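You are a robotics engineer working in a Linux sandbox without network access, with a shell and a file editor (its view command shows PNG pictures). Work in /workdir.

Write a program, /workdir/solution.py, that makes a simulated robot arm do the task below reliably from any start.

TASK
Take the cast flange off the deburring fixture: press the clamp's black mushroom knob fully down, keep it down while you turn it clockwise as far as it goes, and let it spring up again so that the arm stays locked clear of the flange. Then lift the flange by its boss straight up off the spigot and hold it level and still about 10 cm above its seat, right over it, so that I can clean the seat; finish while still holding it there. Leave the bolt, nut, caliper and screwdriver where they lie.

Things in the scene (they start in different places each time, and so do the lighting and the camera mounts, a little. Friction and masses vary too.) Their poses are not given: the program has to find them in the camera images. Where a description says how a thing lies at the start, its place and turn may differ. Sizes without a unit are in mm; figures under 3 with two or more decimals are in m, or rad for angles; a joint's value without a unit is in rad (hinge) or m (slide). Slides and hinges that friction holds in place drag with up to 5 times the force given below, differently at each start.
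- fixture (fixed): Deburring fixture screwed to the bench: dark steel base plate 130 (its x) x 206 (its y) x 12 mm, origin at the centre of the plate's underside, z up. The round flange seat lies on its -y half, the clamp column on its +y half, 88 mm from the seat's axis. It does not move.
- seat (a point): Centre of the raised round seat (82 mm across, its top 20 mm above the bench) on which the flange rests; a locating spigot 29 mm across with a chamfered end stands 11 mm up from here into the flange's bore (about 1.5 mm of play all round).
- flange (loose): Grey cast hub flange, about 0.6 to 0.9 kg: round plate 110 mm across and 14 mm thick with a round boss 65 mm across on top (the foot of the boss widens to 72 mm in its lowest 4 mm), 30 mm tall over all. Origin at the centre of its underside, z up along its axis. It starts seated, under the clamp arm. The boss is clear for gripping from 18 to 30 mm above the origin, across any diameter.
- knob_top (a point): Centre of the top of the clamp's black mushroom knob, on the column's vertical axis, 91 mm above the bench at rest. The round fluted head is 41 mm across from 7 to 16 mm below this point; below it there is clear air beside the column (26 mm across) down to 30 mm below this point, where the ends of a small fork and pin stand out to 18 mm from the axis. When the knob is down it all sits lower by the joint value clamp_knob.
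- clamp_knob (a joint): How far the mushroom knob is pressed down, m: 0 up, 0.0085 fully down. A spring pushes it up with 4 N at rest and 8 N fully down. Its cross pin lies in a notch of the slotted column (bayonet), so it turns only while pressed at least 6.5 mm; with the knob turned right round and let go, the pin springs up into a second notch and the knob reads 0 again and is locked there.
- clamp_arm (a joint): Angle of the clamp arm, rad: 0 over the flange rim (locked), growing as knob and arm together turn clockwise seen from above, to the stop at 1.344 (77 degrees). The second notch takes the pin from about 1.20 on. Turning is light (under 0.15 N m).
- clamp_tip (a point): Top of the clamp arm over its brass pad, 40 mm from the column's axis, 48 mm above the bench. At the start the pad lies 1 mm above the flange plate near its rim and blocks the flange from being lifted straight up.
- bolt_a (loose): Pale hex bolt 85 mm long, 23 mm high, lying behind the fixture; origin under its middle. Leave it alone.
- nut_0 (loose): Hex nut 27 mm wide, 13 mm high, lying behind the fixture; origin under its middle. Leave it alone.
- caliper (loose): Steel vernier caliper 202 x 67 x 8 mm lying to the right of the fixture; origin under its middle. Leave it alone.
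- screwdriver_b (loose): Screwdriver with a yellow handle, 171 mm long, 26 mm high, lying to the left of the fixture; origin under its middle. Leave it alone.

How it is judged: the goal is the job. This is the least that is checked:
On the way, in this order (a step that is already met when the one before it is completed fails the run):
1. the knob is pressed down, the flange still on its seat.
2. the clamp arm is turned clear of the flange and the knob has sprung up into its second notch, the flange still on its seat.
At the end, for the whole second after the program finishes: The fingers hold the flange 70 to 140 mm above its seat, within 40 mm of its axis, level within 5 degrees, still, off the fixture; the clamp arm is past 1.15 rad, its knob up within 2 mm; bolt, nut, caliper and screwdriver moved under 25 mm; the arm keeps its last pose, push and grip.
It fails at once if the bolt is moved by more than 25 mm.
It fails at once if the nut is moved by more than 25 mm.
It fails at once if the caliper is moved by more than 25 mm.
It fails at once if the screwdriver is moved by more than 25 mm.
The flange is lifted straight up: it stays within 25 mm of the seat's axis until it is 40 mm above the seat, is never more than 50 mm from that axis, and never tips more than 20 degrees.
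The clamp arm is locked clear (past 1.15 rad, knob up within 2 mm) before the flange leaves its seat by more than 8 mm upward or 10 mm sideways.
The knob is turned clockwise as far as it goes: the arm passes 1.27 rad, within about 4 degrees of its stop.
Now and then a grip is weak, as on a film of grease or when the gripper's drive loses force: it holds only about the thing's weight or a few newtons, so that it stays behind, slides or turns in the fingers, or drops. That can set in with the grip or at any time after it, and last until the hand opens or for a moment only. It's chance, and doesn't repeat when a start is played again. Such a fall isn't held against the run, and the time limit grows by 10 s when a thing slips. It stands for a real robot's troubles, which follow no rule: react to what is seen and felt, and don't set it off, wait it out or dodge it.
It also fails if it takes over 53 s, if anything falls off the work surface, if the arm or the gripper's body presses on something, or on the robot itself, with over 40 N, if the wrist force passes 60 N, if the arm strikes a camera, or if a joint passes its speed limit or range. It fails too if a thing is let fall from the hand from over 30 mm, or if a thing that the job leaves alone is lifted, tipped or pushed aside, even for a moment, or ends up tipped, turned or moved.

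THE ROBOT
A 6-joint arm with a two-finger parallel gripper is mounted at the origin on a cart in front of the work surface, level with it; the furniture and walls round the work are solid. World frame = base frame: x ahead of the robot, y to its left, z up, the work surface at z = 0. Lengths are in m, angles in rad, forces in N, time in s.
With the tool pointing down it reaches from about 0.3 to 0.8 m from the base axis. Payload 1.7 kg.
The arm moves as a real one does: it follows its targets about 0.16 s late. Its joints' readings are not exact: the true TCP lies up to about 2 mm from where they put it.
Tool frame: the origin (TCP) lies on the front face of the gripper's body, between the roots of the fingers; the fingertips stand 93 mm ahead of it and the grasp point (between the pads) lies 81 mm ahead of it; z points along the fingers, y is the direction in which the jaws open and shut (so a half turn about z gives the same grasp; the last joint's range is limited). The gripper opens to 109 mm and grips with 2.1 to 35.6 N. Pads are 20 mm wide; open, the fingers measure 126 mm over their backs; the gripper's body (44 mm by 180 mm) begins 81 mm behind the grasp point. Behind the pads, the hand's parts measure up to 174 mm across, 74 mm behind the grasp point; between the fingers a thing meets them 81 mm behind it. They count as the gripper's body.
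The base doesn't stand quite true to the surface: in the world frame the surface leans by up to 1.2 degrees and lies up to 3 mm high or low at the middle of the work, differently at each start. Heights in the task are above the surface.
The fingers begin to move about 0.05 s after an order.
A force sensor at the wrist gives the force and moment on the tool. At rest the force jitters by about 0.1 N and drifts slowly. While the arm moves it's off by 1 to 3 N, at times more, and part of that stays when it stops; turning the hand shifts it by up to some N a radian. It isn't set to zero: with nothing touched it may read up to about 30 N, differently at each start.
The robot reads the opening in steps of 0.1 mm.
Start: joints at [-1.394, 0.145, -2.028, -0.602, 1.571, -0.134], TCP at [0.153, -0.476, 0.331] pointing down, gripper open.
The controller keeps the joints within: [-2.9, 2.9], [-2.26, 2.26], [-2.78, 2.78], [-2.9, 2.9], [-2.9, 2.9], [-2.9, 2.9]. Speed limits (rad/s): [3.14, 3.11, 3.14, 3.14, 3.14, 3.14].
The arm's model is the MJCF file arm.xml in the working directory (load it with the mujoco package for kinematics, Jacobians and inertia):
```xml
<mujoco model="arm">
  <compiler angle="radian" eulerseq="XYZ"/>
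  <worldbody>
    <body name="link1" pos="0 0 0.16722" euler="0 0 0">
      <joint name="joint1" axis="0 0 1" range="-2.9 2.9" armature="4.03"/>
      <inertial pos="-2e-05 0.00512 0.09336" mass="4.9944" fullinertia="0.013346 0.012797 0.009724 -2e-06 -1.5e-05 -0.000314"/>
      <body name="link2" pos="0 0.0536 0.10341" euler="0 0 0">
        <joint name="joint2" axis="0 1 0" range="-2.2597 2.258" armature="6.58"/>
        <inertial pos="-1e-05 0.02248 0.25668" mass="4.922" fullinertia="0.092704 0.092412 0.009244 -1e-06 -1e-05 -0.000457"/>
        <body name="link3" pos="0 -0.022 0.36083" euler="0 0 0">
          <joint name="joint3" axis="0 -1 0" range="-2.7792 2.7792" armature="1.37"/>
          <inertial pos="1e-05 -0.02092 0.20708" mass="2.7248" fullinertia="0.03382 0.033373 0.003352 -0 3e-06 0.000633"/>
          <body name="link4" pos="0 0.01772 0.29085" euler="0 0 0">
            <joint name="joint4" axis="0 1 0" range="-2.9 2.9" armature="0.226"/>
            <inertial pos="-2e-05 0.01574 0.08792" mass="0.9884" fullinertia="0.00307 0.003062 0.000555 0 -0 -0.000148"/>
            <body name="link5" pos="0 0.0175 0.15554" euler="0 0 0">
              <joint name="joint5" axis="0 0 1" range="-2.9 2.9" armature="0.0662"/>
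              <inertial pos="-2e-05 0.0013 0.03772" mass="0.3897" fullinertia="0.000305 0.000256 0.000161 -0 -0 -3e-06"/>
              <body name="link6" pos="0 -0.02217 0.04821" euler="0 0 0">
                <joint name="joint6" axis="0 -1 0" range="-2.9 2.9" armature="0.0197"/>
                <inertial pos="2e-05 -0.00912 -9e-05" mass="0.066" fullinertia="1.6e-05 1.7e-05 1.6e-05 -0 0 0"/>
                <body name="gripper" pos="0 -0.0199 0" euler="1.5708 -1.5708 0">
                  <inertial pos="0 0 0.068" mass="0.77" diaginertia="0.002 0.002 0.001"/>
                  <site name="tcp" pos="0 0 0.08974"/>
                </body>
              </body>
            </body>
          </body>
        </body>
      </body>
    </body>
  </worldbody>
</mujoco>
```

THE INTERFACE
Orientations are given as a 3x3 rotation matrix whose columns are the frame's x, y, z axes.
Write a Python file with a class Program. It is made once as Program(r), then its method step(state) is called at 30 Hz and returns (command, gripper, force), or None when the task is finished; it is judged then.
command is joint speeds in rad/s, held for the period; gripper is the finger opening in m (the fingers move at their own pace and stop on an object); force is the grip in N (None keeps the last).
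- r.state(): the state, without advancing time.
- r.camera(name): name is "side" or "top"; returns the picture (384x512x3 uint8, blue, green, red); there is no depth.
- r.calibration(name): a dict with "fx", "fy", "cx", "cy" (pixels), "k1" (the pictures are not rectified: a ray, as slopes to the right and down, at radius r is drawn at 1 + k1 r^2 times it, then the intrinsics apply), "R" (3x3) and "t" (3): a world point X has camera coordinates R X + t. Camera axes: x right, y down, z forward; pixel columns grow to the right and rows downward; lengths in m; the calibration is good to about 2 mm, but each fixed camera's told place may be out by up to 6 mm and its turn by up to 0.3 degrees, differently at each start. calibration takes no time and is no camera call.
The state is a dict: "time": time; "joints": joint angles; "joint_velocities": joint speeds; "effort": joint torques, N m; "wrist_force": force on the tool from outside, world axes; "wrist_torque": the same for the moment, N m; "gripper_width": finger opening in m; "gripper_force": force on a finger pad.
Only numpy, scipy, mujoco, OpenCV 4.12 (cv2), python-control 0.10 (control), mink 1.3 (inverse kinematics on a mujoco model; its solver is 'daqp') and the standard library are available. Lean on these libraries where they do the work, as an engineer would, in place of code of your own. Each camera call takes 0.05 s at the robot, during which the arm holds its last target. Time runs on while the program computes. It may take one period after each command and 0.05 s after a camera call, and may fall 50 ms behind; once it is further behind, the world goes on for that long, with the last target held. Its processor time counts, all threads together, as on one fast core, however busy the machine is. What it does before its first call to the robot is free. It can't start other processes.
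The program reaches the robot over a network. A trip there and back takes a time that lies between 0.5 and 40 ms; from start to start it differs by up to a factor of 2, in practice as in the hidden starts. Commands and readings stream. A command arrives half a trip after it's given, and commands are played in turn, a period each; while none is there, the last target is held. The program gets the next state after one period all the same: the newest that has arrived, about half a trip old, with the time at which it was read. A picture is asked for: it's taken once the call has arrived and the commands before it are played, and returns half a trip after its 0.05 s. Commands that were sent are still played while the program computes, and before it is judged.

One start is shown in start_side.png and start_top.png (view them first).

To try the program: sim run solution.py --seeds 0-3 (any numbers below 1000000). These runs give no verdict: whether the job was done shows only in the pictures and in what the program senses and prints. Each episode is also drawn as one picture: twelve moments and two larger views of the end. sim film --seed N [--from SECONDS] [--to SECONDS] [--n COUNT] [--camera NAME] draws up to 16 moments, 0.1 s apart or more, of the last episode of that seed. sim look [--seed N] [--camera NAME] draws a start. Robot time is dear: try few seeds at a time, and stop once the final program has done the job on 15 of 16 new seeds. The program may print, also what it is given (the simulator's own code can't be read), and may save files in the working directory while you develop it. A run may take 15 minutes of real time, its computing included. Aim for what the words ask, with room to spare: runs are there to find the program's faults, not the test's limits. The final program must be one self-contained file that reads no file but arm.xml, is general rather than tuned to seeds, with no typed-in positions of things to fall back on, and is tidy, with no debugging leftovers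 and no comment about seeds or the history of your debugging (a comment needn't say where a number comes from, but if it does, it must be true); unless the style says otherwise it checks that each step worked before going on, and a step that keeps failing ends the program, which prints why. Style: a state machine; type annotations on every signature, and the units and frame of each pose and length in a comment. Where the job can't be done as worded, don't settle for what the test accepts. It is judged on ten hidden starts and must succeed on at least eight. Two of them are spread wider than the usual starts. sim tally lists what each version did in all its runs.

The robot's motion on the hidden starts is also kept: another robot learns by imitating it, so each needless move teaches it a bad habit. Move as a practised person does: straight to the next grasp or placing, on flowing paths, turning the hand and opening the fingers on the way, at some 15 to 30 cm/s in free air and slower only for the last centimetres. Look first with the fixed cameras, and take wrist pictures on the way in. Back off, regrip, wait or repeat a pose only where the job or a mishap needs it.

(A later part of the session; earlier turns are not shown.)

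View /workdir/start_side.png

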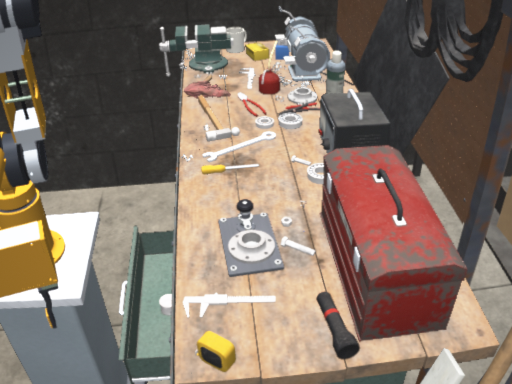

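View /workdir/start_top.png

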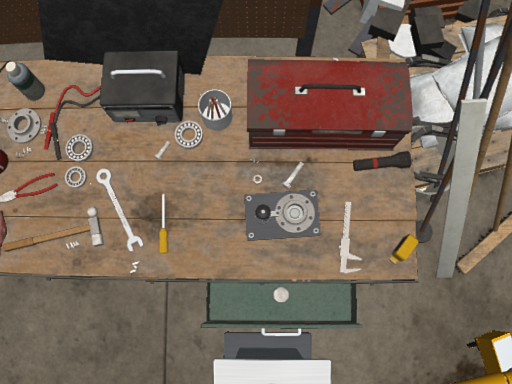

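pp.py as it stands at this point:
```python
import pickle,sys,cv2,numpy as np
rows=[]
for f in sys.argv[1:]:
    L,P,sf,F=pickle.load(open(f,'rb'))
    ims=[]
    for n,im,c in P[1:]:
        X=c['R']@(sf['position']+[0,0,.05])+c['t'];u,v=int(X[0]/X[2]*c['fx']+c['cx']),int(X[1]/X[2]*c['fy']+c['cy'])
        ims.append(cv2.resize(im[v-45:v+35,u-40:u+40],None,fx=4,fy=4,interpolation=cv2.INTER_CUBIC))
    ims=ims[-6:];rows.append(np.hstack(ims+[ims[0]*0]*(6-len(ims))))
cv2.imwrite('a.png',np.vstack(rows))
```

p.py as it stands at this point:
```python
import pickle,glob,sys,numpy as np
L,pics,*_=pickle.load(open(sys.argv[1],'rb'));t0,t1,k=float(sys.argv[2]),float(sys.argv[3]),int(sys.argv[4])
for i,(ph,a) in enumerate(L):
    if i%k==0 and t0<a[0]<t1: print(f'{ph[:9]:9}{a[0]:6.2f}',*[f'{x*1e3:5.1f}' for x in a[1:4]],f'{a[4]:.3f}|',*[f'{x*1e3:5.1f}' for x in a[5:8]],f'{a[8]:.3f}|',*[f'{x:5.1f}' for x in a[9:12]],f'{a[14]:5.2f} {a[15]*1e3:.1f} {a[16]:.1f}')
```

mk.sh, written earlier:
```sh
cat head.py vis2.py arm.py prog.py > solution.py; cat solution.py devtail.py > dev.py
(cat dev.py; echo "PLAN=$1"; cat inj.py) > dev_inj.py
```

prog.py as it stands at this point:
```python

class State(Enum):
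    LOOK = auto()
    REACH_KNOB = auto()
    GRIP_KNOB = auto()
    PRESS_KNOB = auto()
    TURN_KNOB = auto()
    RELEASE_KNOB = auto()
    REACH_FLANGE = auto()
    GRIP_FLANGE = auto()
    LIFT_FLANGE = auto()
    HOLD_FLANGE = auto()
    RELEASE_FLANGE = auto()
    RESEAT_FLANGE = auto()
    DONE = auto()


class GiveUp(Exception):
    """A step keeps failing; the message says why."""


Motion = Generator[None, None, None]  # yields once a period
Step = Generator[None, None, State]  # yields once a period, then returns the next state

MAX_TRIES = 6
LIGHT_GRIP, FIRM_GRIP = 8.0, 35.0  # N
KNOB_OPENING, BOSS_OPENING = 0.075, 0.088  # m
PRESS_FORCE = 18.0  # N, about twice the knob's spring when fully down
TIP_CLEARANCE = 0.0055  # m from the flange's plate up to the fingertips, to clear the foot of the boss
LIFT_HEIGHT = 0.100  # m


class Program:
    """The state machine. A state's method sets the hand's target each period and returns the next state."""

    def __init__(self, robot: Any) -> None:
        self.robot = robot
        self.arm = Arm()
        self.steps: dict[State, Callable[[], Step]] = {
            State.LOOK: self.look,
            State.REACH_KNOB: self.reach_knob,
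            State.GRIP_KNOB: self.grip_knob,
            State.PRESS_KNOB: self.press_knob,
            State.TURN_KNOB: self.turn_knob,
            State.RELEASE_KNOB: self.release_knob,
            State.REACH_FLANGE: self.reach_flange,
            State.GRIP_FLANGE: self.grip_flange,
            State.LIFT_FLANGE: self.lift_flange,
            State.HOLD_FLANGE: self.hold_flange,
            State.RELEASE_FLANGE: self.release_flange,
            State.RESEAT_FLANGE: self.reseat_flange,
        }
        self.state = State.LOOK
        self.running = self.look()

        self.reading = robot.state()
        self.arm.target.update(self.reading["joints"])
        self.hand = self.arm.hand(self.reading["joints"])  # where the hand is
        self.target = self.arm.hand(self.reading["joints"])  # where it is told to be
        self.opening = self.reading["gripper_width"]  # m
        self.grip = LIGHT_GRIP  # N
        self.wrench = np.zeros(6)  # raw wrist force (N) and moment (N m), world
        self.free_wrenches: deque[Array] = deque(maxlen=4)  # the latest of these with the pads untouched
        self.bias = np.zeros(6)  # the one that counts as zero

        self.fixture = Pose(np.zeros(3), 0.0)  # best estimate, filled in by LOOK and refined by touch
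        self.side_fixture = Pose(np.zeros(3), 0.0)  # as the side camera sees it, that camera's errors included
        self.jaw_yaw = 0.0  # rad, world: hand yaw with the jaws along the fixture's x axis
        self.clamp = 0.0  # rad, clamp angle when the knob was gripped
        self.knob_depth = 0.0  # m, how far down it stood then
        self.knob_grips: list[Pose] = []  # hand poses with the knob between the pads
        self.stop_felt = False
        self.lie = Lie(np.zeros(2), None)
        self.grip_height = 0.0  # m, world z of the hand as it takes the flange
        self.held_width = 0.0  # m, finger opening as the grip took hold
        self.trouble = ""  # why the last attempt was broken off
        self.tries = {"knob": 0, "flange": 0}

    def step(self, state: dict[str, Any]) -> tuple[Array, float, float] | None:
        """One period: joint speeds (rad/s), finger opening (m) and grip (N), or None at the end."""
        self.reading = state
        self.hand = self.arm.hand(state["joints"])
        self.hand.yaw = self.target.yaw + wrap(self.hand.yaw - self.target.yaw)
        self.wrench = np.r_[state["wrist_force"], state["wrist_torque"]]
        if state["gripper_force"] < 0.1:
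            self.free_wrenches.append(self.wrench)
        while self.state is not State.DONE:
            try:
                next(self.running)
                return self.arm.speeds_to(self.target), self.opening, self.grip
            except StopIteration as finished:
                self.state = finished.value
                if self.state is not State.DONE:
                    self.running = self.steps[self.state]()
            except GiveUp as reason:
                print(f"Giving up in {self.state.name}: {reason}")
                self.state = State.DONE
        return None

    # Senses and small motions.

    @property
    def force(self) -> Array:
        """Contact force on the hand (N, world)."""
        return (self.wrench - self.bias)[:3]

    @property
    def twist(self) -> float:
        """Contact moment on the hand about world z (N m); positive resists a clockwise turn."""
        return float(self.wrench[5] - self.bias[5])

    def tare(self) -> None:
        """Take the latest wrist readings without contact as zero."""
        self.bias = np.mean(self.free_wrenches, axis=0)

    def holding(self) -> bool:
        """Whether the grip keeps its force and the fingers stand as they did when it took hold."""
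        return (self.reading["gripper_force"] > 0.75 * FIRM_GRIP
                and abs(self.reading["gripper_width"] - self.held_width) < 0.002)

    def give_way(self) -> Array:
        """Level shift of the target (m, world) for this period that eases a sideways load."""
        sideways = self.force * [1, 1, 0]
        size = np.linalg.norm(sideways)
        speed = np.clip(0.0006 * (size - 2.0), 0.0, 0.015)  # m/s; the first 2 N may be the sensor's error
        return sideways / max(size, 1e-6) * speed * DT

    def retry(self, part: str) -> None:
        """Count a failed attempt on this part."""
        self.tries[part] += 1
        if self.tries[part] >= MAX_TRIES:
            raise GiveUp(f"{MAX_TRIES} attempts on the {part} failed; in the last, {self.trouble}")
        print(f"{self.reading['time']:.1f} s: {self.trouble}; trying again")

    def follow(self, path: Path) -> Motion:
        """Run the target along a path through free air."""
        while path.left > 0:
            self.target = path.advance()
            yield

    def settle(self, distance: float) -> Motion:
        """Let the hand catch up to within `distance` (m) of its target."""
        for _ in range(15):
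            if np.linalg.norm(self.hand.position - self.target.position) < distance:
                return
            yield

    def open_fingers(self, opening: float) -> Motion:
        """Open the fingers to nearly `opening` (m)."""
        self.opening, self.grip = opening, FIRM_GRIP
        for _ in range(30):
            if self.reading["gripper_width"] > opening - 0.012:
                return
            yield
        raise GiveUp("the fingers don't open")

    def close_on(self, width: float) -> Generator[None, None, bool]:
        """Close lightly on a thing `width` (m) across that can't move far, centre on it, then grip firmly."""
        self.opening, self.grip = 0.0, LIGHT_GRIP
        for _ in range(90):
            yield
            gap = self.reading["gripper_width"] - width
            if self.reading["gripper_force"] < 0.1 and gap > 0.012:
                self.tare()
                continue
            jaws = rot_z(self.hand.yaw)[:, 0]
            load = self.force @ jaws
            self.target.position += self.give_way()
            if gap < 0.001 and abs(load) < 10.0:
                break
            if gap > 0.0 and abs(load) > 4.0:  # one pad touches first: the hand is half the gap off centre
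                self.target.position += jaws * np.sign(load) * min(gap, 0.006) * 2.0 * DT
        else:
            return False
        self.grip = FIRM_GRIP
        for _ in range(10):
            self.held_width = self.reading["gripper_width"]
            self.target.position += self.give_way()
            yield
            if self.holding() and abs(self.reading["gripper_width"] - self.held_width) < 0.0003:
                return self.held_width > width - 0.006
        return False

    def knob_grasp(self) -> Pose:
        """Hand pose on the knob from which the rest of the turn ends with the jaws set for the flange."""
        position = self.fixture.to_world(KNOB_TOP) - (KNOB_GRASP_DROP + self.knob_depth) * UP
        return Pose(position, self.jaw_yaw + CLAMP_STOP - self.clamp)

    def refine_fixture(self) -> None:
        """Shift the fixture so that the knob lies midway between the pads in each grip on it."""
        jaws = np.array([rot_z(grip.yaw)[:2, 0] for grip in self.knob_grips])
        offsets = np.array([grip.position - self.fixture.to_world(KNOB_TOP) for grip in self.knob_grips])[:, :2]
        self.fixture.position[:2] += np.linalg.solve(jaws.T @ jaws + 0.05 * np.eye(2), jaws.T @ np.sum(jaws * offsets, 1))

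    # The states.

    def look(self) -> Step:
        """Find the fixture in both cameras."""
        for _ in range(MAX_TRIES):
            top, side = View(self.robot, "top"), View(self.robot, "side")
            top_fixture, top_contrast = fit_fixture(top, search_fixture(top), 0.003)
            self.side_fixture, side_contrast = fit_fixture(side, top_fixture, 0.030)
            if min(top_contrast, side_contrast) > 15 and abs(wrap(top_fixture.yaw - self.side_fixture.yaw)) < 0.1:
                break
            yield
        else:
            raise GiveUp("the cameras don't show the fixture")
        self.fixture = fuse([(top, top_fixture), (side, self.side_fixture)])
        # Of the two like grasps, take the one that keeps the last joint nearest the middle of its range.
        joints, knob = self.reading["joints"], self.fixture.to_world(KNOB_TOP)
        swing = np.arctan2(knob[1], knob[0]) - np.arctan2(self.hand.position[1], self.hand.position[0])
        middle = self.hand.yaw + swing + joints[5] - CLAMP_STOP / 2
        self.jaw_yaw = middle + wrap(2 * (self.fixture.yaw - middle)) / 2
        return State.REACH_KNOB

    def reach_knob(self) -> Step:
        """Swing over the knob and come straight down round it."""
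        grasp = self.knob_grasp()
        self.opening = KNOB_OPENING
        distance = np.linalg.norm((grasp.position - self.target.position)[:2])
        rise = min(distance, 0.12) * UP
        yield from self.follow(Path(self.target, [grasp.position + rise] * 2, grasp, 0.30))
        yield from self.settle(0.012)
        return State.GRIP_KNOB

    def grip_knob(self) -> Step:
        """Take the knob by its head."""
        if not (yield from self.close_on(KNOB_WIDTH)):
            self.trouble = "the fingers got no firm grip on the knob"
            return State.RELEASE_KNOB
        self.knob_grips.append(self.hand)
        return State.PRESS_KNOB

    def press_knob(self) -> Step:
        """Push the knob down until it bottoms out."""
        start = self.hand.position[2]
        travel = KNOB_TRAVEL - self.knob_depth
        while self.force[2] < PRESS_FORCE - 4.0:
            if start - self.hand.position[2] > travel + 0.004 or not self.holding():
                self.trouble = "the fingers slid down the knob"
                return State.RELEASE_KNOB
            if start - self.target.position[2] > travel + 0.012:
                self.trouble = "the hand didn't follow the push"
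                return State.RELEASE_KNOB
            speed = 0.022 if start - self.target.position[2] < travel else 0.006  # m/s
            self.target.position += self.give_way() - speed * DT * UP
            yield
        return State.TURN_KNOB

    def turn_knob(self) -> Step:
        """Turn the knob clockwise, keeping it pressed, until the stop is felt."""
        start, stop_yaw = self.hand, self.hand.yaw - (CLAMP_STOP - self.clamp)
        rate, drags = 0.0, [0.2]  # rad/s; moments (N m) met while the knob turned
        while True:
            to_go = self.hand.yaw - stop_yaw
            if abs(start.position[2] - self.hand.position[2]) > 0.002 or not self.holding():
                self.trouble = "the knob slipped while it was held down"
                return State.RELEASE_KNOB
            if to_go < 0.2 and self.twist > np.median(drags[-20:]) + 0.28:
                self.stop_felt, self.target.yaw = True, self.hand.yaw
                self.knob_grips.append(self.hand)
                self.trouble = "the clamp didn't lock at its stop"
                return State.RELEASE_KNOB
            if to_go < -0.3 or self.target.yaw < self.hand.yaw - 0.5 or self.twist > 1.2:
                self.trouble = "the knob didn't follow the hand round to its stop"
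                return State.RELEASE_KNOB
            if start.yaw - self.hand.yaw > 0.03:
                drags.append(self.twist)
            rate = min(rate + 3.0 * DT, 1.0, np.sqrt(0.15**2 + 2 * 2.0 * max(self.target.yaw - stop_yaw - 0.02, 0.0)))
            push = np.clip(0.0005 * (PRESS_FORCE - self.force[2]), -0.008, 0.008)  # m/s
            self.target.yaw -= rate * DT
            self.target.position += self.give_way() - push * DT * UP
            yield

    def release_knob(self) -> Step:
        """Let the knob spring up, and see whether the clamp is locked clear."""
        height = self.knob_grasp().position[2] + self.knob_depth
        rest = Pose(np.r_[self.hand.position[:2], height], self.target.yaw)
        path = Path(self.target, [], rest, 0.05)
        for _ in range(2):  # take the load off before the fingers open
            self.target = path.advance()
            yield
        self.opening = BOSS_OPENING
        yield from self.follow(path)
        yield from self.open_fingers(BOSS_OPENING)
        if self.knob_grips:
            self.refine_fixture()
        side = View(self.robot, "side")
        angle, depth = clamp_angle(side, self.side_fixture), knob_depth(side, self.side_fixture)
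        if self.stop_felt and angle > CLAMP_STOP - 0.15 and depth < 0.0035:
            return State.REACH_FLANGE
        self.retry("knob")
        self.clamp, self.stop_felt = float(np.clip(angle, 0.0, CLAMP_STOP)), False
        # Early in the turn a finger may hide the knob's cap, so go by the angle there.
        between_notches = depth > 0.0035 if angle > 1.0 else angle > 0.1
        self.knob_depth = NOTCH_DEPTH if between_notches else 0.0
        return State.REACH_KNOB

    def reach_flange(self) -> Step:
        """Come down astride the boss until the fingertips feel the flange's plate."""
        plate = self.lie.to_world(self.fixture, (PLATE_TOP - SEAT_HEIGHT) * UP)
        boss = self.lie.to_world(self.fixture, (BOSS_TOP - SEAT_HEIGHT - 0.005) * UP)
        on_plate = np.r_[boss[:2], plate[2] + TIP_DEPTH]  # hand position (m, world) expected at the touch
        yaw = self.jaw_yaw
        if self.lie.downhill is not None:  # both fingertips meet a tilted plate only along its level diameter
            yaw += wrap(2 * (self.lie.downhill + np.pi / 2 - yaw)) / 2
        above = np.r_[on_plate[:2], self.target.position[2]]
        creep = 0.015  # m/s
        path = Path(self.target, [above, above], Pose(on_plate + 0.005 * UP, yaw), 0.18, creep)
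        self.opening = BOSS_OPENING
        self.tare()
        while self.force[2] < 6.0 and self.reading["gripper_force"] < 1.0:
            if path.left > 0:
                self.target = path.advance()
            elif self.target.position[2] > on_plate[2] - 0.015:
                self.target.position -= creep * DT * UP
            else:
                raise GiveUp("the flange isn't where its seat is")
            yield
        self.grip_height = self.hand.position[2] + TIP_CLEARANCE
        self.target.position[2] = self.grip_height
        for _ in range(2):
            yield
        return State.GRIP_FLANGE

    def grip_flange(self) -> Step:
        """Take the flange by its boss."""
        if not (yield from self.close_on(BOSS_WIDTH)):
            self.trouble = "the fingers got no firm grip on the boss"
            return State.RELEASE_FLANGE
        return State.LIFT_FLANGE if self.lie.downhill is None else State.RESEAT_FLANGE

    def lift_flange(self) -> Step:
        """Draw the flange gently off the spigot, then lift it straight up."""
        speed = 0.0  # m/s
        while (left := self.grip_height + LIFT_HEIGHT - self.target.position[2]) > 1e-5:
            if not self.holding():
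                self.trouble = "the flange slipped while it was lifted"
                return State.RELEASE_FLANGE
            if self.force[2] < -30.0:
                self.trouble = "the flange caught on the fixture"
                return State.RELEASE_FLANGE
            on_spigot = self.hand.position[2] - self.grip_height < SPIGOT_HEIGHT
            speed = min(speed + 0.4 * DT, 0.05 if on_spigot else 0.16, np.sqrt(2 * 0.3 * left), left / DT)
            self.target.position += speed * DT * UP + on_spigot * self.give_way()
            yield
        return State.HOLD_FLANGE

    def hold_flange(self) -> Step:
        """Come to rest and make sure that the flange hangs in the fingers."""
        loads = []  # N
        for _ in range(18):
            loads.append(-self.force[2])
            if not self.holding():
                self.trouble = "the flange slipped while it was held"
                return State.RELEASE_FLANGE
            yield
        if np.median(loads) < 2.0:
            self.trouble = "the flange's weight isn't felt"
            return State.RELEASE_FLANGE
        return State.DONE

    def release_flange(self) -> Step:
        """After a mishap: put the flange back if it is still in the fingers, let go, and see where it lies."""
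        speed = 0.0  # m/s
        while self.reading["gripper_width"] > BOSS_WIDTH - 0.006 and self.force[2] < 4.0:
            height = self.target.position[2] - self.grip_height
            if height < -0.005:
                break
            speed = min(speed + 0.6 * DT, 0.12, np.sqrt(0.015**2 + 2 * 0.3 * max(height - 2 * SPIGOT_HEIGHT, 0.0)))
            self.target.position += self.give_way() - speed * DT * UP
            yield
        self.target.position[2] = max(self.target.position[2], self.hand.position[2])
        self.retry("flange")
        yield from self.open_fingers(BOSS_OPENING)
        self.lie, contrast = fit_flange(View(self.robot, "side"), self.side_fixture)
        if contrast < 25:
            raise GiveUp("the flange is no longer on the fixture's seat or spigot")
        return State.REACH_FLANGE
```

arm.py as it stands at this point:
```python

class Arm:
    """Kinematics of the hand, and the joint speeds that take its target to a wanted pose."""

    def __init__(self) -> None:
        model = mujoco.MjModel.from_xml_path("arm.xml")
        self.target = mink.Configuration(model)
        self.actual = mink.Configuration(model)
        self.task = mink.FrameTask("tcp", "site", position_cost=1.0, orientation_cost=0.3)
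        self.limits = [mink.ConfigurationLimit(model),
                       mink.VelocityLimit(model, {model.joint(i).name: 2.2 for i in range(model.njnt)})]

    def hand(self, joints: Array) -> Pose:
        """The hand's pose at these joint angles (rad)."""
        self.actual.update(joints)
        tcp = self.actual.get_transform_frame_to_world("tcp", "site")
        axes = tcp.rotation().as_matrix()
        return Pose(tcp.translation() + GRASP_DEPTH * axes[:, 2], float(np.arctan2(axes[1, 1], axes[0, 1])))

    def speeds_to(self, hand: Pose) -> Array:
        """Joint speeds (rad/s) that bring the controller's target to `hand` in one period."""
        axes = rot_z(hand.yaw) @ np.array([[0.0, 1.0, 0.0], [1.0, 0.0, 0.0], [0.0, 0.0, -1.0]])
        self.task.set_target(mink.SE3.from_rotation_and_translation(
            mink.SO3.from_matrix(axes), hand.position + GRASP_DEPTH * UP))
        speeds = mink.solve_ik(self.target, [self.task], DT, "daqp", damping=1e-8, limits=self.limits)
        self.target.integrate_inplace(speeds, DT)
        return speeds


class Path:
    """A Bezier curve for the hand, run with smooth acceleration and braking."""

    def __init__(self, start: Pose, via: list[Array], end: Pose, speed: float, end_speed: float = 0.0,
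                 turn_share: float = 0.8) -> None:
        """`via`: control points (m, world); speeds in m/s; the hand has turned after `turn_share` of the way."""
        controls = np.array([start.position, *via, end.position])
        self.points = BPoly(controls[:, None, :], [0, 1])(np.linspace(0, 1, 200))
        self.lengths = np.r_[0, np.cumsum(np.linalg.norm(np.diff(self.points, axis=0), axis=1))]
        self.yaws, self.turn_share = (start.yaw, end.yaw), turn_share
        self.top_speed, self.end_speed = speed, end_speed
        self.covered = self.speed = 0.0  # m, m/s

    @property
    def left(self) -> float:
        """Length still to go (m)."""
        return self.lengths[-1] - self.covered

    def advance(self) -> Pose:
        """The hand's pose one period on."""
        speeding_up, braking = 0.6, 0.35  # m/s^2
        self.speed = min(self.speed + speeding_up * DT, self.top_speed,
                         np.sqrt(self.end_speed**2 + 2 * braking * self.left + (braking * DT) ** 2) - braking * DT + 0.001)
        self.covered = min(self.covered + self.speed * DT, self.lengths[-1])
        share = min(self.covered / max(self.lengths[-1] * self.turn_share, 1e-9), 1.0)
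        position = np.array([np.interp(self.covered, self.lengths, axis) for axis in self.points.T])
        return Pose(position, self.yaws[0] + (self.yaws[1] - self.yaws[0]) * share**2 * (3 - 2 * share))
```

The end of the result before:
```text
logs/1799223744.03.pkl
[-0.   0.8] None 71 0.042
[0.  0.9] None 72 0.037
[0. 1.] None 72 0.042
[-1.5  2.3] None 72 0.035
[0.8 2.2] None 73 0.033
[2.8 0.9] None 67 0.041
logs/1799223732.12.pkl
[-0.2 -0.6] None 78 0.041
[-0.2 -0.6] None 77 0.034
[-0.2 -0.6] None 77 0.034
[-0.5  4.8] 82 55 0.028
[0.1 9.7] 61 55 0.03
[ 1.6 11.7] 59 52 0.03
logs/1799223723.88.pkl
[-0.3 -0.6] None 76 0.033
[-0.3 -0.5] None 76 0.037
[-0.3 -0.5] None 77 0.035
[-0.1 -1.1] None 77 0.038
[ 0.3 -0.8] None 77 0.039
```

```bash
cd /workdir; python - <<'E'
p=open('prog.py').read()
def rep(a,b):
    global p
    assert p.count(a)==1,a
    p=p.replace(a,b)
def between(a,b,new):
    global p
    i=p.index(a);j=p.index(b,i) if b else len(p);p=p[:i]+new+p[j:]
between("        yaw = self.jaw_yaw\n","        self.opening = BOSS_OPENING\n        self.tare()",'''        if self.lie.downhill is not None:  # both fingertips meet a tilted plate only along its level diameter
            yaw = self.target.yaw + wrap(2 * (self.lie.downhill + np.pi / 2 - self.target.yaw)) / 2
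            clear = np.r_[on_plate[:2], max(self.target.position[2] - 0.04, on_plate[2] + 0.03)]
            yield from self.follow(Path(self.target, [], Pose(clear, yaw), 0.18))
        above = np.r_[on_plate[:2], self.target.position[2]]
        creep = 0.015  # m/s
        path = Path(self.target, [above, above], Pose(on_plate + 0.005 * UP, self.target.yaw), 0.18, creep)
''')
rep("        self.opening = BOSS_OPENING\n        self.tare()","        self.tare()")
rep("        self.grip_height = self.hand.position[2] + TIP_CLEARANCE\n","""        if self.tries["flange"] == 0:
            self.fixture.position[2] += np.clip(self.hand.position[2] - on_plate[2], -0.008, 0.008)
        self.grip_height = self.hand.position[2] + TIP_CLEARANCE
""")
rep("        self.lie, contrast =","        for _ in range(8):  # a fallen flange rocks for a moment\n            yield\n        self.lie, contrast =")
p+='''
    def reseat_flange(self) -> Step:
        """Draw a flange that fell askew towards its high side until its bore meets the spigot."""
        downhill, across = rot_z(self.lie.downhill).T[:2]
        start = self.hand.position
        for _ in range(60):
            drawn = (start - self.hand.position) @ downhill  # m
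            if self.force @ downhill > 10.0 or drawn > np.linalg.norm(self.lie.shift) + 0.006 or not self.holding():
                break
            self.target.position += across * (self.give_way() @ across) - 0.015 * DT * downhill
            self.target.position[2] = self.grip_height + 0.002 + PROPPED_TILT * np.clip(drawn, 0.0, 0.01)
            yield
        self.target.position[:2] = self.hand.position[:2]
        self.trouble = "the flange lay askew on the spigot"
        return State.RELEASE_FLANGE
'''
open('prog.py','w').write(p)
a=open('arm.py').read()
a=a.replace("""        self.top_speed, self.end_speed = speed, end_speed
""","""        turn_time = 1.5 * abs(end.yaw - start.yaw) / TURN_RATE  # s
        self.top_speed = min(speed, max(self.lengths[-1] * turn_share / max(turn_time, DT), 0.002))
        self.end_speed = end_speed
""")
open('arm.py','w').write(a)
E
sed -i 's/^UP = .*/&\nTURN_RATE = 1.5  # rad\/s, of the hand in free air/' head.py
cat > inj2.py <<'E'
_Q=Program
_ff=fit_flange
def fit_flange(*a):
    o=_ff(*a);print('   lie',(o[0].shift*1e3).round(1),o[0].downhill and round(np.degrees(o[0].downhill)),round(o[1]));return o
class Program(_Q):
    n=0
    def hold_flange(s):
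        if s.n<2:
            s.n+=1;rng=np.random.default_rng(int(s.fixture.position[0]*1e6)+s.n)
            a=rng.uniform(-np.pi,np.pi);d=rng.uniform(.004,.012);print('INJECT drop',round(np.degrees(a)),round(d*1e3,1))
            yield from s.follow(Path(s.target,[],Pose(s.target.position+[d*np.cos(a),d*np.sin(a),0],s.target.yaw),.1))
            for i in range(6): yield
            s.weak=True
        return (yield from super().hold_flange())
    def inject(s,o,st):
        if s.weak and o[1]>.05: s.weak=None
        return (o[0],o[1],2.1) if s.weak else o
E
echo 'cat dev.py inj2.py | sed "s/^MAX_TRIES = 6/MAX_TRIES = 8/" > dev_inj2.py' >> mk.sh; sh mk.sh "[]"; sim run dev_inj2.py --seeds 7-10
```

```text
seed 7: stopped at 16.69 s: the program stopped with an error, or used up its computing time (16.69 s, 0.09 s of it while the program computed)
  peaks (forces smoothed over 0.04 s; joint_speed as a share of its limit): {'wrist_N': 22.18, 'joint_speed': 0.32}
  printed:
    Traceback (most recent call last):
      File "/workdir/dev_inj2.py", line 706, in step
        print(fn,' '.join(f'{a}@{b}' for a,b in s.tr));print('fixture',(s.fixture.position*1e3).round(1),round(s.fixture.yaw,2),'seated',round(s.seated_height*1e3,1))
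                                                                                                                                               ^^^^^^^^^^^^^^^
    AttributeError: 'Program' object has no attribute 'seated_height'
       clamp_angle 1.3000000000000003
       knob_depth -0.0005
    INJECT drop 179 8.3
    11.3 s: the flange slipped while it was held; trying again
       lie [ 1.6 -0. ] None 73
    INJECT drop -14 11.1
    15.9 s: the flange slipped while it was held; trying again
       lie [ 19.7 -21.6] 436 23
    Giving up in RELEASE_FLANGE: the flange is no longer on the fixture's seat or spigot
    logs/1799223977.78.pkl REACH_KNOB@0.0 GRIP_KNOB@3.5 PRESS_KNOB@3.9 TURN_KNOB@4.7 RELEASE_KNOB@6.7 REACH_FLANGE@7.1 GRIP_FLANGE@9.1 LIFT_FLANGE@9.4 HOLD_FLANGE@10.6 RELEASE_FLANGE@11.2 REACH_FLANGE@12.0 GRIP_FLANGE@13.7 LIFT_FLANGE@14.0 HOLD_FLANGE@15.2 RELEASE_FLANGE@15.8 DONE@16.6
seed 8: stopped at 22.74 s: the program stopped with an error, or used up its computing time (22.74 s, 0.09 s of it while the program computed)
  peaks (forces smoothed over 0.04 s; joint_speed as a share of its limit): {'wrist_N': 26.65, 'joint_speed': 0.47}
  printed:
    Traceback (most recent call last):
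      File "/workdir/dev_inj2.py", line 706, in step
        print(fn,' '.join(f'{a}@{b}' for a,b in s.tr));print('fixture',(s.fixture.position*1e3).round(1),round(s.fixture.yaw,2),'seated',round(s.seated_height*1e3,1))
                                                                                                                                               ^^^^^^^^^^^^^^^
    AttributeError: 'Program' object has no attribute 'seated_height'
       clamp_angle 1.3000000000000003
       knob_depth -0.0005
    INJECT drop 58 6.5
    11.5 s: the flange slipped while it was held; trying again
       lie [-12.1  14.1] 161 64
    17.0 s: the flange lay askew on the spigot; trying again
       lie [7.1 0.1] 224 44
    22.2 s: the flange lay askew on the spigot; trying again
       lie [15.9 17.8] None 24
    Giving up in RELEASE_FLANGE: the flange is no longer on the fixture's seat or spigot
    logs/1799223998.97.pkl REACH_KNOB@0.0 GRIP_KNOB@3.6 PRESS_KNOB@4.4 TURN_KNOB@5.0 RELEASE_KNOB@7.0 REACH_FLANGE@7.5 GRIP_FLANGE@9.3 LIFT_FLANGE@9.6 HOLD_FLANGE@10.9 RELEASE_FLANGE@11.4 REACH_FLANGE@12.2 GRIP_FLANGE@14.6 RESEAT_FLANGE@15.0 RELEASE_FLANGE@16.8 REACH_FLANGE@17.5 GRIP_FLANGE@20.1 RESEAT_FLANGE@20.4 RELEASE_FLANGE@21.5 DONE@22.7
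seed 9: stopped at 20.77 s: the program stopped with an error, or used up its computing time (20.77 s, 0.08 s of it while the program computed)
  peaks (forces smoothed over 0.04 s; joint_speed as a share of its limit): {'wrist_N': 22.27, 'joint_speed': 0.42}
  printed:
    Traceback (most recent call last):
      File "/workdir/dev_inj2.py", line 706, in step
        print(fn,' '.join(f'{a}@{b}' for a,b in s.tr));print('fixture',(s.fixture.position*1e3).round(1),round(s.fixture.yaw,2),'seated',round(s.seated_height*1e3,1))
                                                                                                                                               ^^^^^^^^^^^^^^^
    AttributeError: 'Program' object has no attribute 'seated_height'
       clamp_angle 1.2600000000000002
       knob_depth 0.0
    INJECT drop -118 7.7
    10.8 s: the flange slipped while it was held; trying again
       lie [ -5.8 -19.2] 255 72
    16.5 s: the flange lay askew on the spigot; trying again
       lie [ 1.5 -0.9] None 65
    INJECT drop 175 4.8
    20.0 s: the flange slipped while it was held; trying again
       lie [ 2.6 -0.3] 324 22
    Giving up in RELEASE_FLANGE: the flange is no longer on the fixture's seat or spigot
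    logs/1799223994.67.pkl REACH_KNOB@0.0 GRIP_KNOB@3.4 PRESS_KNOB@3.8 TURN_KNOB@4.5 RELEASE_KNOB@6.5 REACH_FLANGE@6.9 GRIP_FLANGE@8.7 LIFT_FLANGE@9.1 HOLD_FLANGE@10.3 RELEASE_FLANGE@10.8 REACH_FLANGE@11.5 GRIP_FLANGE@13.7 RESEAT_FLANGE@14.0 RELEASE_FLANGE@15.9 REACH_FLANGE@17.0 GRIP_FLANGE@17.9 LIFT_FLANGE@18.2 HOLD_FLANGE@19.5 RELEASE_FLANGE@19.9 DONE@20.7
seed 10: stopped at 11.78 s: the program stopped with an error, or used up its computing time (11.78 s, 0.08 s of it while the program computed)
  peaks (forces smoothed over 0.04 s; joint_speed as a share of its limit): {'wrist_N': 21.86, 'joint_speed': 0.32}
  printed:
    Traceback (most recent call last):
      File "/workdir/dev_inj2.py", line 706, in step
        print(fn,' '.join(f'{a}@{b}' for a,b in s.tr));print('fixture',(s.fixture.position*1e3).round(1),round(s.fixture.yaw,2),'seated',round(s.seated_height*1e3,1))
                                                                                                                                               ^^^^^^^^^^^^^^^
    AttributeError: 'Program' object has no attribute 'seated_height'
       clamp_angle 1.3200000000000003
       knob_depth 0.0
    INJECT drop -35 8.4
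    11.0 s: the flange slipped while it was held; trying again
       lie [16.5 -1.4] None 11
    Giving up in RELEASE_FLANGE: the flange is no longer on the fixture's seat or spigot
    logs/1799223957.58.pkl REACH_KNOB@0.0 GRIP_KNOB@3.1 PRESS_KNOB@3.8 TURN_KNOB@4.6 RELEASE_KNOB@6.6 REACH_FLANGE@7.0 GRIP_FLANGE@8.8 LIFT_FLANGE@9.2 HOLD_FLANGE@10.4 RELEASE_FLANGE@11.0 DONE@11.7
seed 7 drawn, picture: /workdir/pics/film_20_7.png
seed 8 drawn, picture: /workdir/pics/film_20_8.png
seed 9 drawn, picture: /workdir/pics/film_20_9.png
seed 10 drawn, picture: /workdir/pics/film_20_10.png
4 run
```

```bash
cd /workdir; sed -i 's/seated_height/grip_height/' devtail.py; python - <<'E'
import cv2,numpy as np
r=[]
for s in(7,8,9,10):
    im=cv2.imread(f'pics/film_20_{s}.png')
    r.append(np.vstack([cv2.resize(im[850:1000,230:400],None,fx=2.8,fy=2.8,interpolation=2),cv2.resize(im[850:1000,810:980],None,fx=2.8,fy=2.8,interpolation=2)]))
cv2.imwrite('a.png',np.clip(np.hstack(r)*1.6,0,255).astype('u1'))
E
sim film --seed 9 --from 19.9 --to 21.0 --n 12; sim film --seed 8 --from 11.4 --to 22.6 --n 16
```

View /workdir/a.png

```text
picture: /workdir/pics/part_0_9.png
picture: /workdir/pics/part_1_8.png
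```

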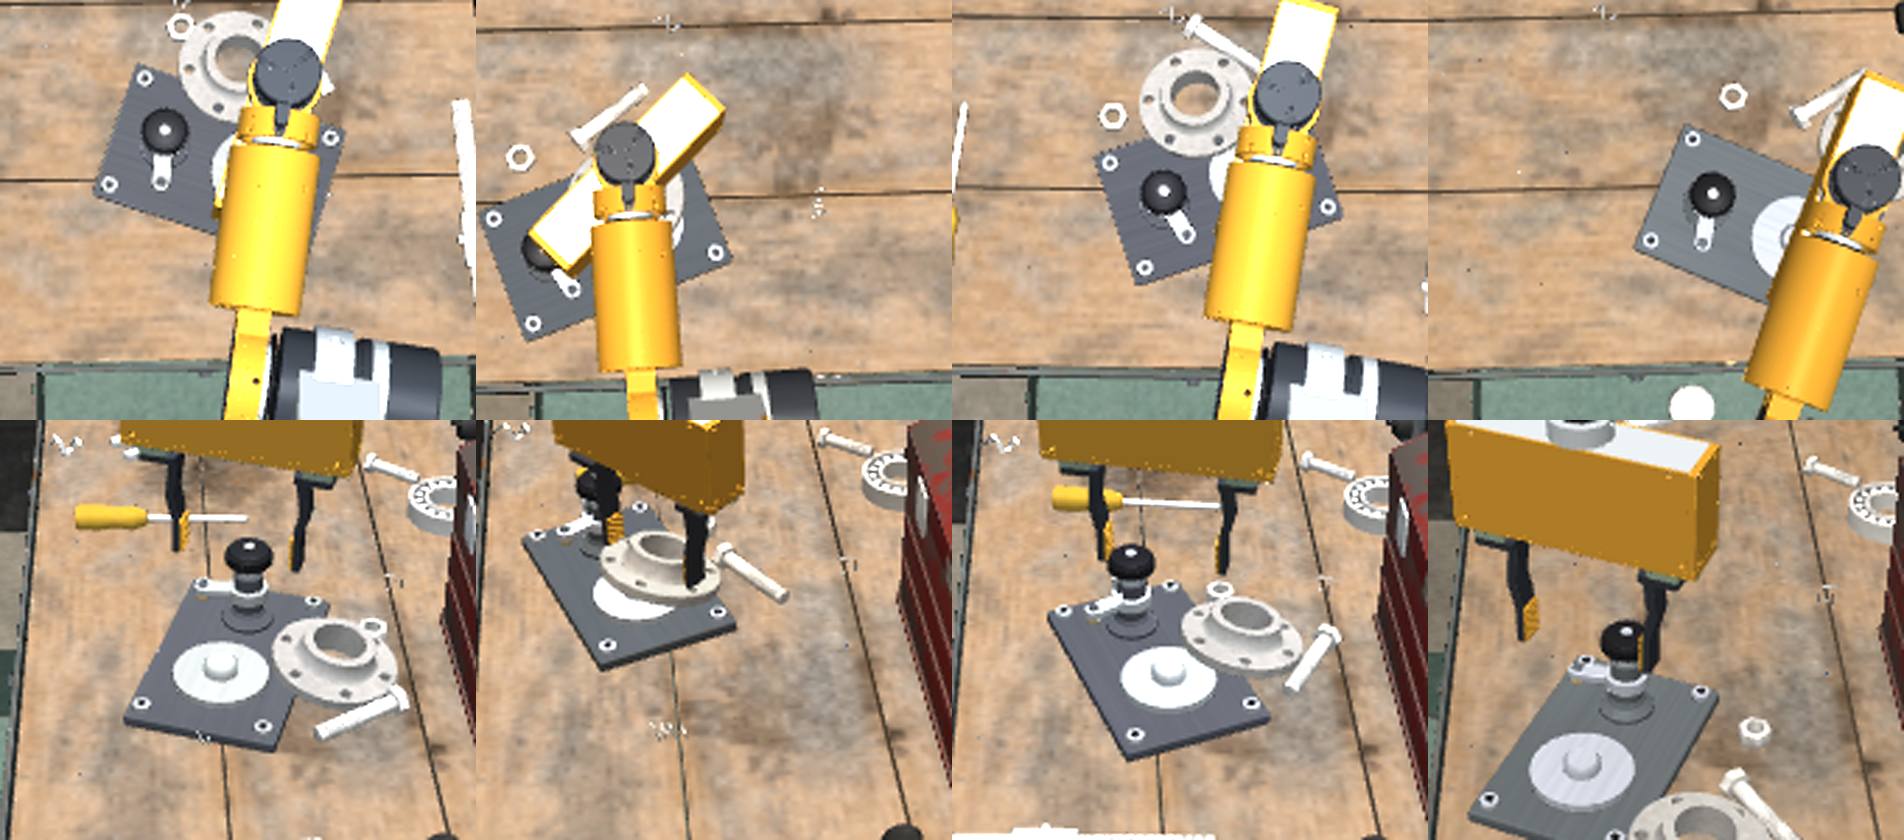

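View /workdir/pics/part_1_8.png

```bash
cd /workdir; sed -i 's/if s.n<2:/if s.n<1:/' inj2.py; sh mk.sh "[]"; sim run dev_inj2.py --seeds 8 | tee o.txt; f=$(ls logs/*|tail -1); f=$(grep -o 'logs/[0-9.]*pkl' o.txt); python pp.py $f; python p.py $f 14 18 2
```

View /workdir/a.png

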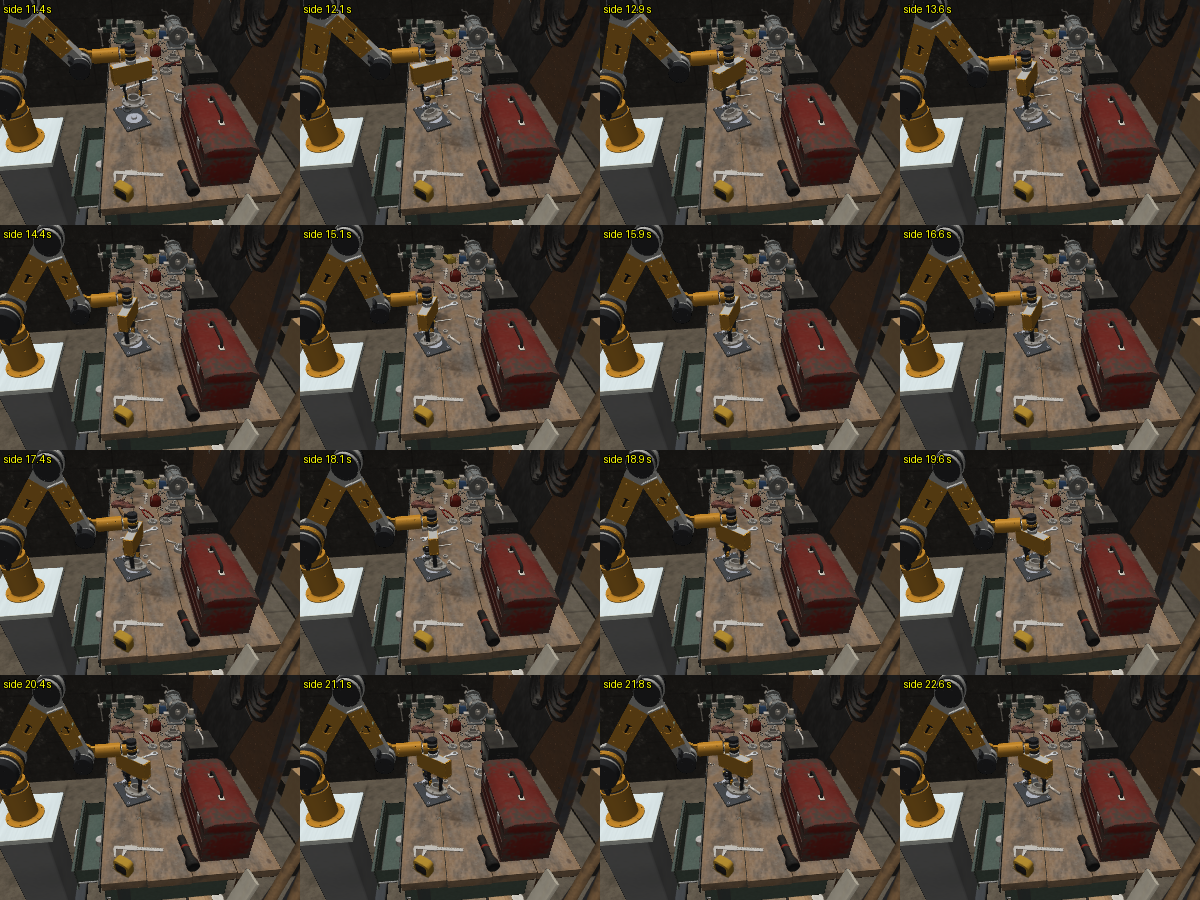

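```text
seed 8: ran (13.38 s)
  peaks (forces smoothed over 0.04 s; joint_speed as a share of its limit): {'wrist_N': 27.23, 'joint_speed': 0.31}
  printed:
       clamp_angle 1.3000000000000003
       knob_depth -0.0005
    INJECT drop 93 4.5
    11.3 s: the flange slipped while it was held; trying again
       lie [17.4  8.8] -41 15
    Giving up in RELEASE_FLANGE: the flange is no longer on the fixture's seat or spigot
    logs/1799224069.56.pkl REACH_KNOB@0.0 GRIP_KNOB@3.5 PRESS_KNOB@4.2 TURN_KNOB@4.9 RELEASE_KNOB@6.9 REACH_FLANGE@7.4 GRIP_FLANGE@9.2 LIFT_FLANGE@9.5 HOLD_FLANGE@10.8 RELEASE_FLANGE@11.2 DONE@12.0
    fixture [512.3  85.   -2.3] 0.34 seated 49.2
seed 8 drawn, picture: /workdir/pics/film_21_8.png
1 run
```

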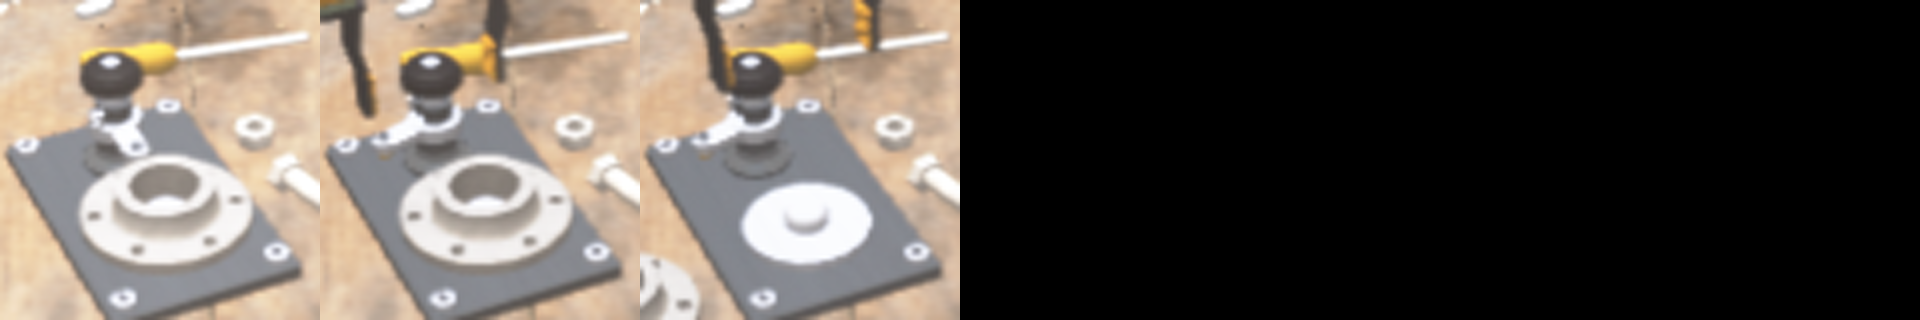

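```bash
cd /workdir; python - <<'E'
p=open('prog.py').read()
def rep(a,b):
    global p
    assert p.count(a)==1,a
    p=p.replace(a,b)
def between(a,b,new):
    global p
    i=p.index(a);j=p.index(b,i) if b else len(p);p=p[:i]+new+p[j:]
between("    def reseat_flange",None,'''    def reseat_flange(self) -> Step:
        """Draw a flange that fell askew towards the seat's axis until its bore meets the spigot."""
        start, jaws = self.hand.position, rot_z(self.hand.yaw)[:, 0]
        way = np.r_[-self.lie.shift, 0.0]  # m, world; seen, but along the jaws the grip tells it better
        way += jaws * ((self.fixture.position - start - way) @ jaws)
        length = np.linalg.norm(way)
        ahead, across = rot_z(np.arctan2(way[1], way[0])).T[:2]
        for _ in range(75):
            drawn = (self.hand.position - start) @ ahead  # m
            if self.force @ ahead < -10.0 or drawn > length + 0.001 or not self.holding():
                break
            self.target.position += across * (self.give_way() @ across) + 0.015 * DT * ahead
            self.target.position[2] = self.grip_height + 0.001 + PROPPED_TILT * np.clip(drawn, 0.0, 0.02)
            yield
        self.target.position[:2] = self.hand.position[:2]
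        self.trouble = "the flange lay askew on the spigot"
        return State.RELEASE_FLANGE
''')
rep("        for _ in range(8):  # a fallen","""        if self.lie.downhill is not None:  # take the hand out of the side camera's view of the flange
            above = self.target.position + 0.03 * UP
            yield from self.follow(Path(self.target, [], Pose(above, self.target.yaw), 0.15))
            yield from self.follow(Path(self.target, [], Pose(above + 0.01 * UP, self.jaw_yaw), 0.15, turn_share=1.0))
        for _ in range(8):  # a fallen""")
rep("""            yaw = self.target.yaw + wrap(2 * (self.lie.downhill + np.pi / 2 - self.target.yaw)) / 2
""","""            yaw = self.jaw_yaw + wrap(2 * (self.lie.downhill + np.pi / 2 - self.jaw_yaw)) / 2
""")
rep("contrast < 25","contrast < 35")
open('prog.py','w').write(p)
E
cat > inj2.py <<'E'
_Q=Program
_ff=fit_flange
def fit_flange(*a):
    o=_ff(*a);print('   lie',(o[0].shift*1e3).round(1),o[0].downhill and round(np.degrees(o[0].downhill)),round(o[1]));return o
class Program(_Q):
    n=0
    def lift_flange(s):
        if s.n<3:
            s.n+=1;rng=np.random.default_rng(int(s.fixture.position[0]*1e6)+s.n)
            a=rng.uniform(-np.pi,np.pi);d=rng.uniform(.004,.014);print('INJECT drop',round(np.degrees(a)),round(d*1e3,1))
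            yield from s.follow(Path(s.target,[],Pose(s.target.position+[0,0,.018],s.target.yaw),.05))
            for i in range(6): yield
            yield from s.follow(Path(s.target,[],Pose(s.target.position+[d*np.cos(a),d*np.sin(a),0],s.target.yaw),.1))
            for i in range(6): yield
            s.weak=True
        return (yield from super().lift_flange())
    def inject(s,o,st):
        if s.weak and o[1]>.05: s.weak=None
        return (o[0],o[1],2.1) if s.weak else o
E
sed -i 's/MAX_TRIES = 8/MAX_TRIES = 9/' mk.sh; sh mk.sh "[]"; sim run dev_inj2.py --seeds 8-10 | tee o.txt;  python pp.py $(grep -o 'logs/[0-9.]*pkl' o.txt)
```

View /workdir/a.png

```text
seed 8: ran (16.28 s)
  peaks (forces smoothed over 0.04 s; joint_speed as a share of its limit): {'wrist_N': 27.23, 'joint_speed': 0.31}
  printed:
       clamp_angle 1.3000000000000003
       knob_depth -0.0005
    INJECT drop 93 4.6
    10.8 s: the flange slipped while it was lifted; trying again
       lie [2.3 0.1] None 73
    INJECT drop 26 9.1
    14.3 s: the flange slipped while it was lifted; trying again
       lie [4.9 9.9] None 21
    Giving up in RELEASE_FLANGE: the flange is no longer on the fixture's seat or spigot
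    logs/1799224135.51.pkl REACH_KNOB@0.0 GRIP_KNOB@3.5 PRESS_KNOB@4.2 TURN_KNOB@4.9 RELEASE_KNOB@6.9 REACH_FLANGE@7.4 GRIP_FLANGE@9.2 LIFT_FLANGE@9.5 RELEASE_FLANGE@10.7 REACH_FLANGE@11.5 GRIP_FLANGE@12.6 LIFT_FLANGE@13.0 RELEASE_FLANGE@14.2 DONE@14.9
    fixture [512.3  85.   -2.3] 0.34 seated 49.3
seed 9: ran (12.31 s)
  peaks (forces smoothed over 0.04 s; joint_speed as a share of its limit): {'wrist_N': 22.27, 'joint_speed': 0.31}
  printed:
       clamp_angle 1.2600000000000002
       knob_depth 0.0
    INJECT drop -161 9.4
    10.3 s: the flange slipped while it was lifted; trying again
       lie [4.3 6.6] 43 16
    Giving up in RELEASE_FLANGE: the flange is no longer on the fixture's seat or spigot
    logs/1799224123.99.pkl REACH_KNOB@0.0 GRIP_KNOB@3.3 PRESS_KNOB@3.7 TURN_KNOB@4.4 RELEASE_KNOB@6.4 REACH_FLANGE@6.8 GRIP_FLANGE@8.6 LIFT_FLANGE@9.0 RELEASE_FLANGE@10.2 DONE@10.9
    fixture [550.4 -21.8  -1.9] 0.33 seated 49.6
seed 10: ran (12.53 s)
  peaks (forces smoothed over 0.04 s; joint_speed as a share of its limit): {'wrist_N': 22.84, 'joint_speed': 0.32}
  printed:
       clamp_angle 1.3200000000000003
       knob_depth 0.0
    INJECT drop -15 11.0
    10.5 s: the flange slipped while it was lifted; trying again
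       lie [-14.   18.9] 156 11
    Giving up in RELEASE_FLANGE: the flange is no longer on the fixture's seat or spigot
    logs/1799224121.23.pkl REACH_KNOB@0.0 GRIP_KNOB@3.0 PRESS_KNOB@3.7 TURN_KNOB@4.6 RELEASE_KNOB@6.6 REACH_FLANGE@7.0 GRIP_FLANGE@8.8 LIFT_FLANGE@9.2 RELEASE_FLANGE@10.4 DONE@11.2
    fixture [ 480.8 -118.2   -0.5] -0.42 seated 51.0
seed 8 drawn, picture: /workdir/pics/film_24_8.png
seed 9 drawn, picture: /workdir/pics/film_24_9.png
seed 10 drawn, picture: /workdir/pics/film_24_10.png
3 run
```

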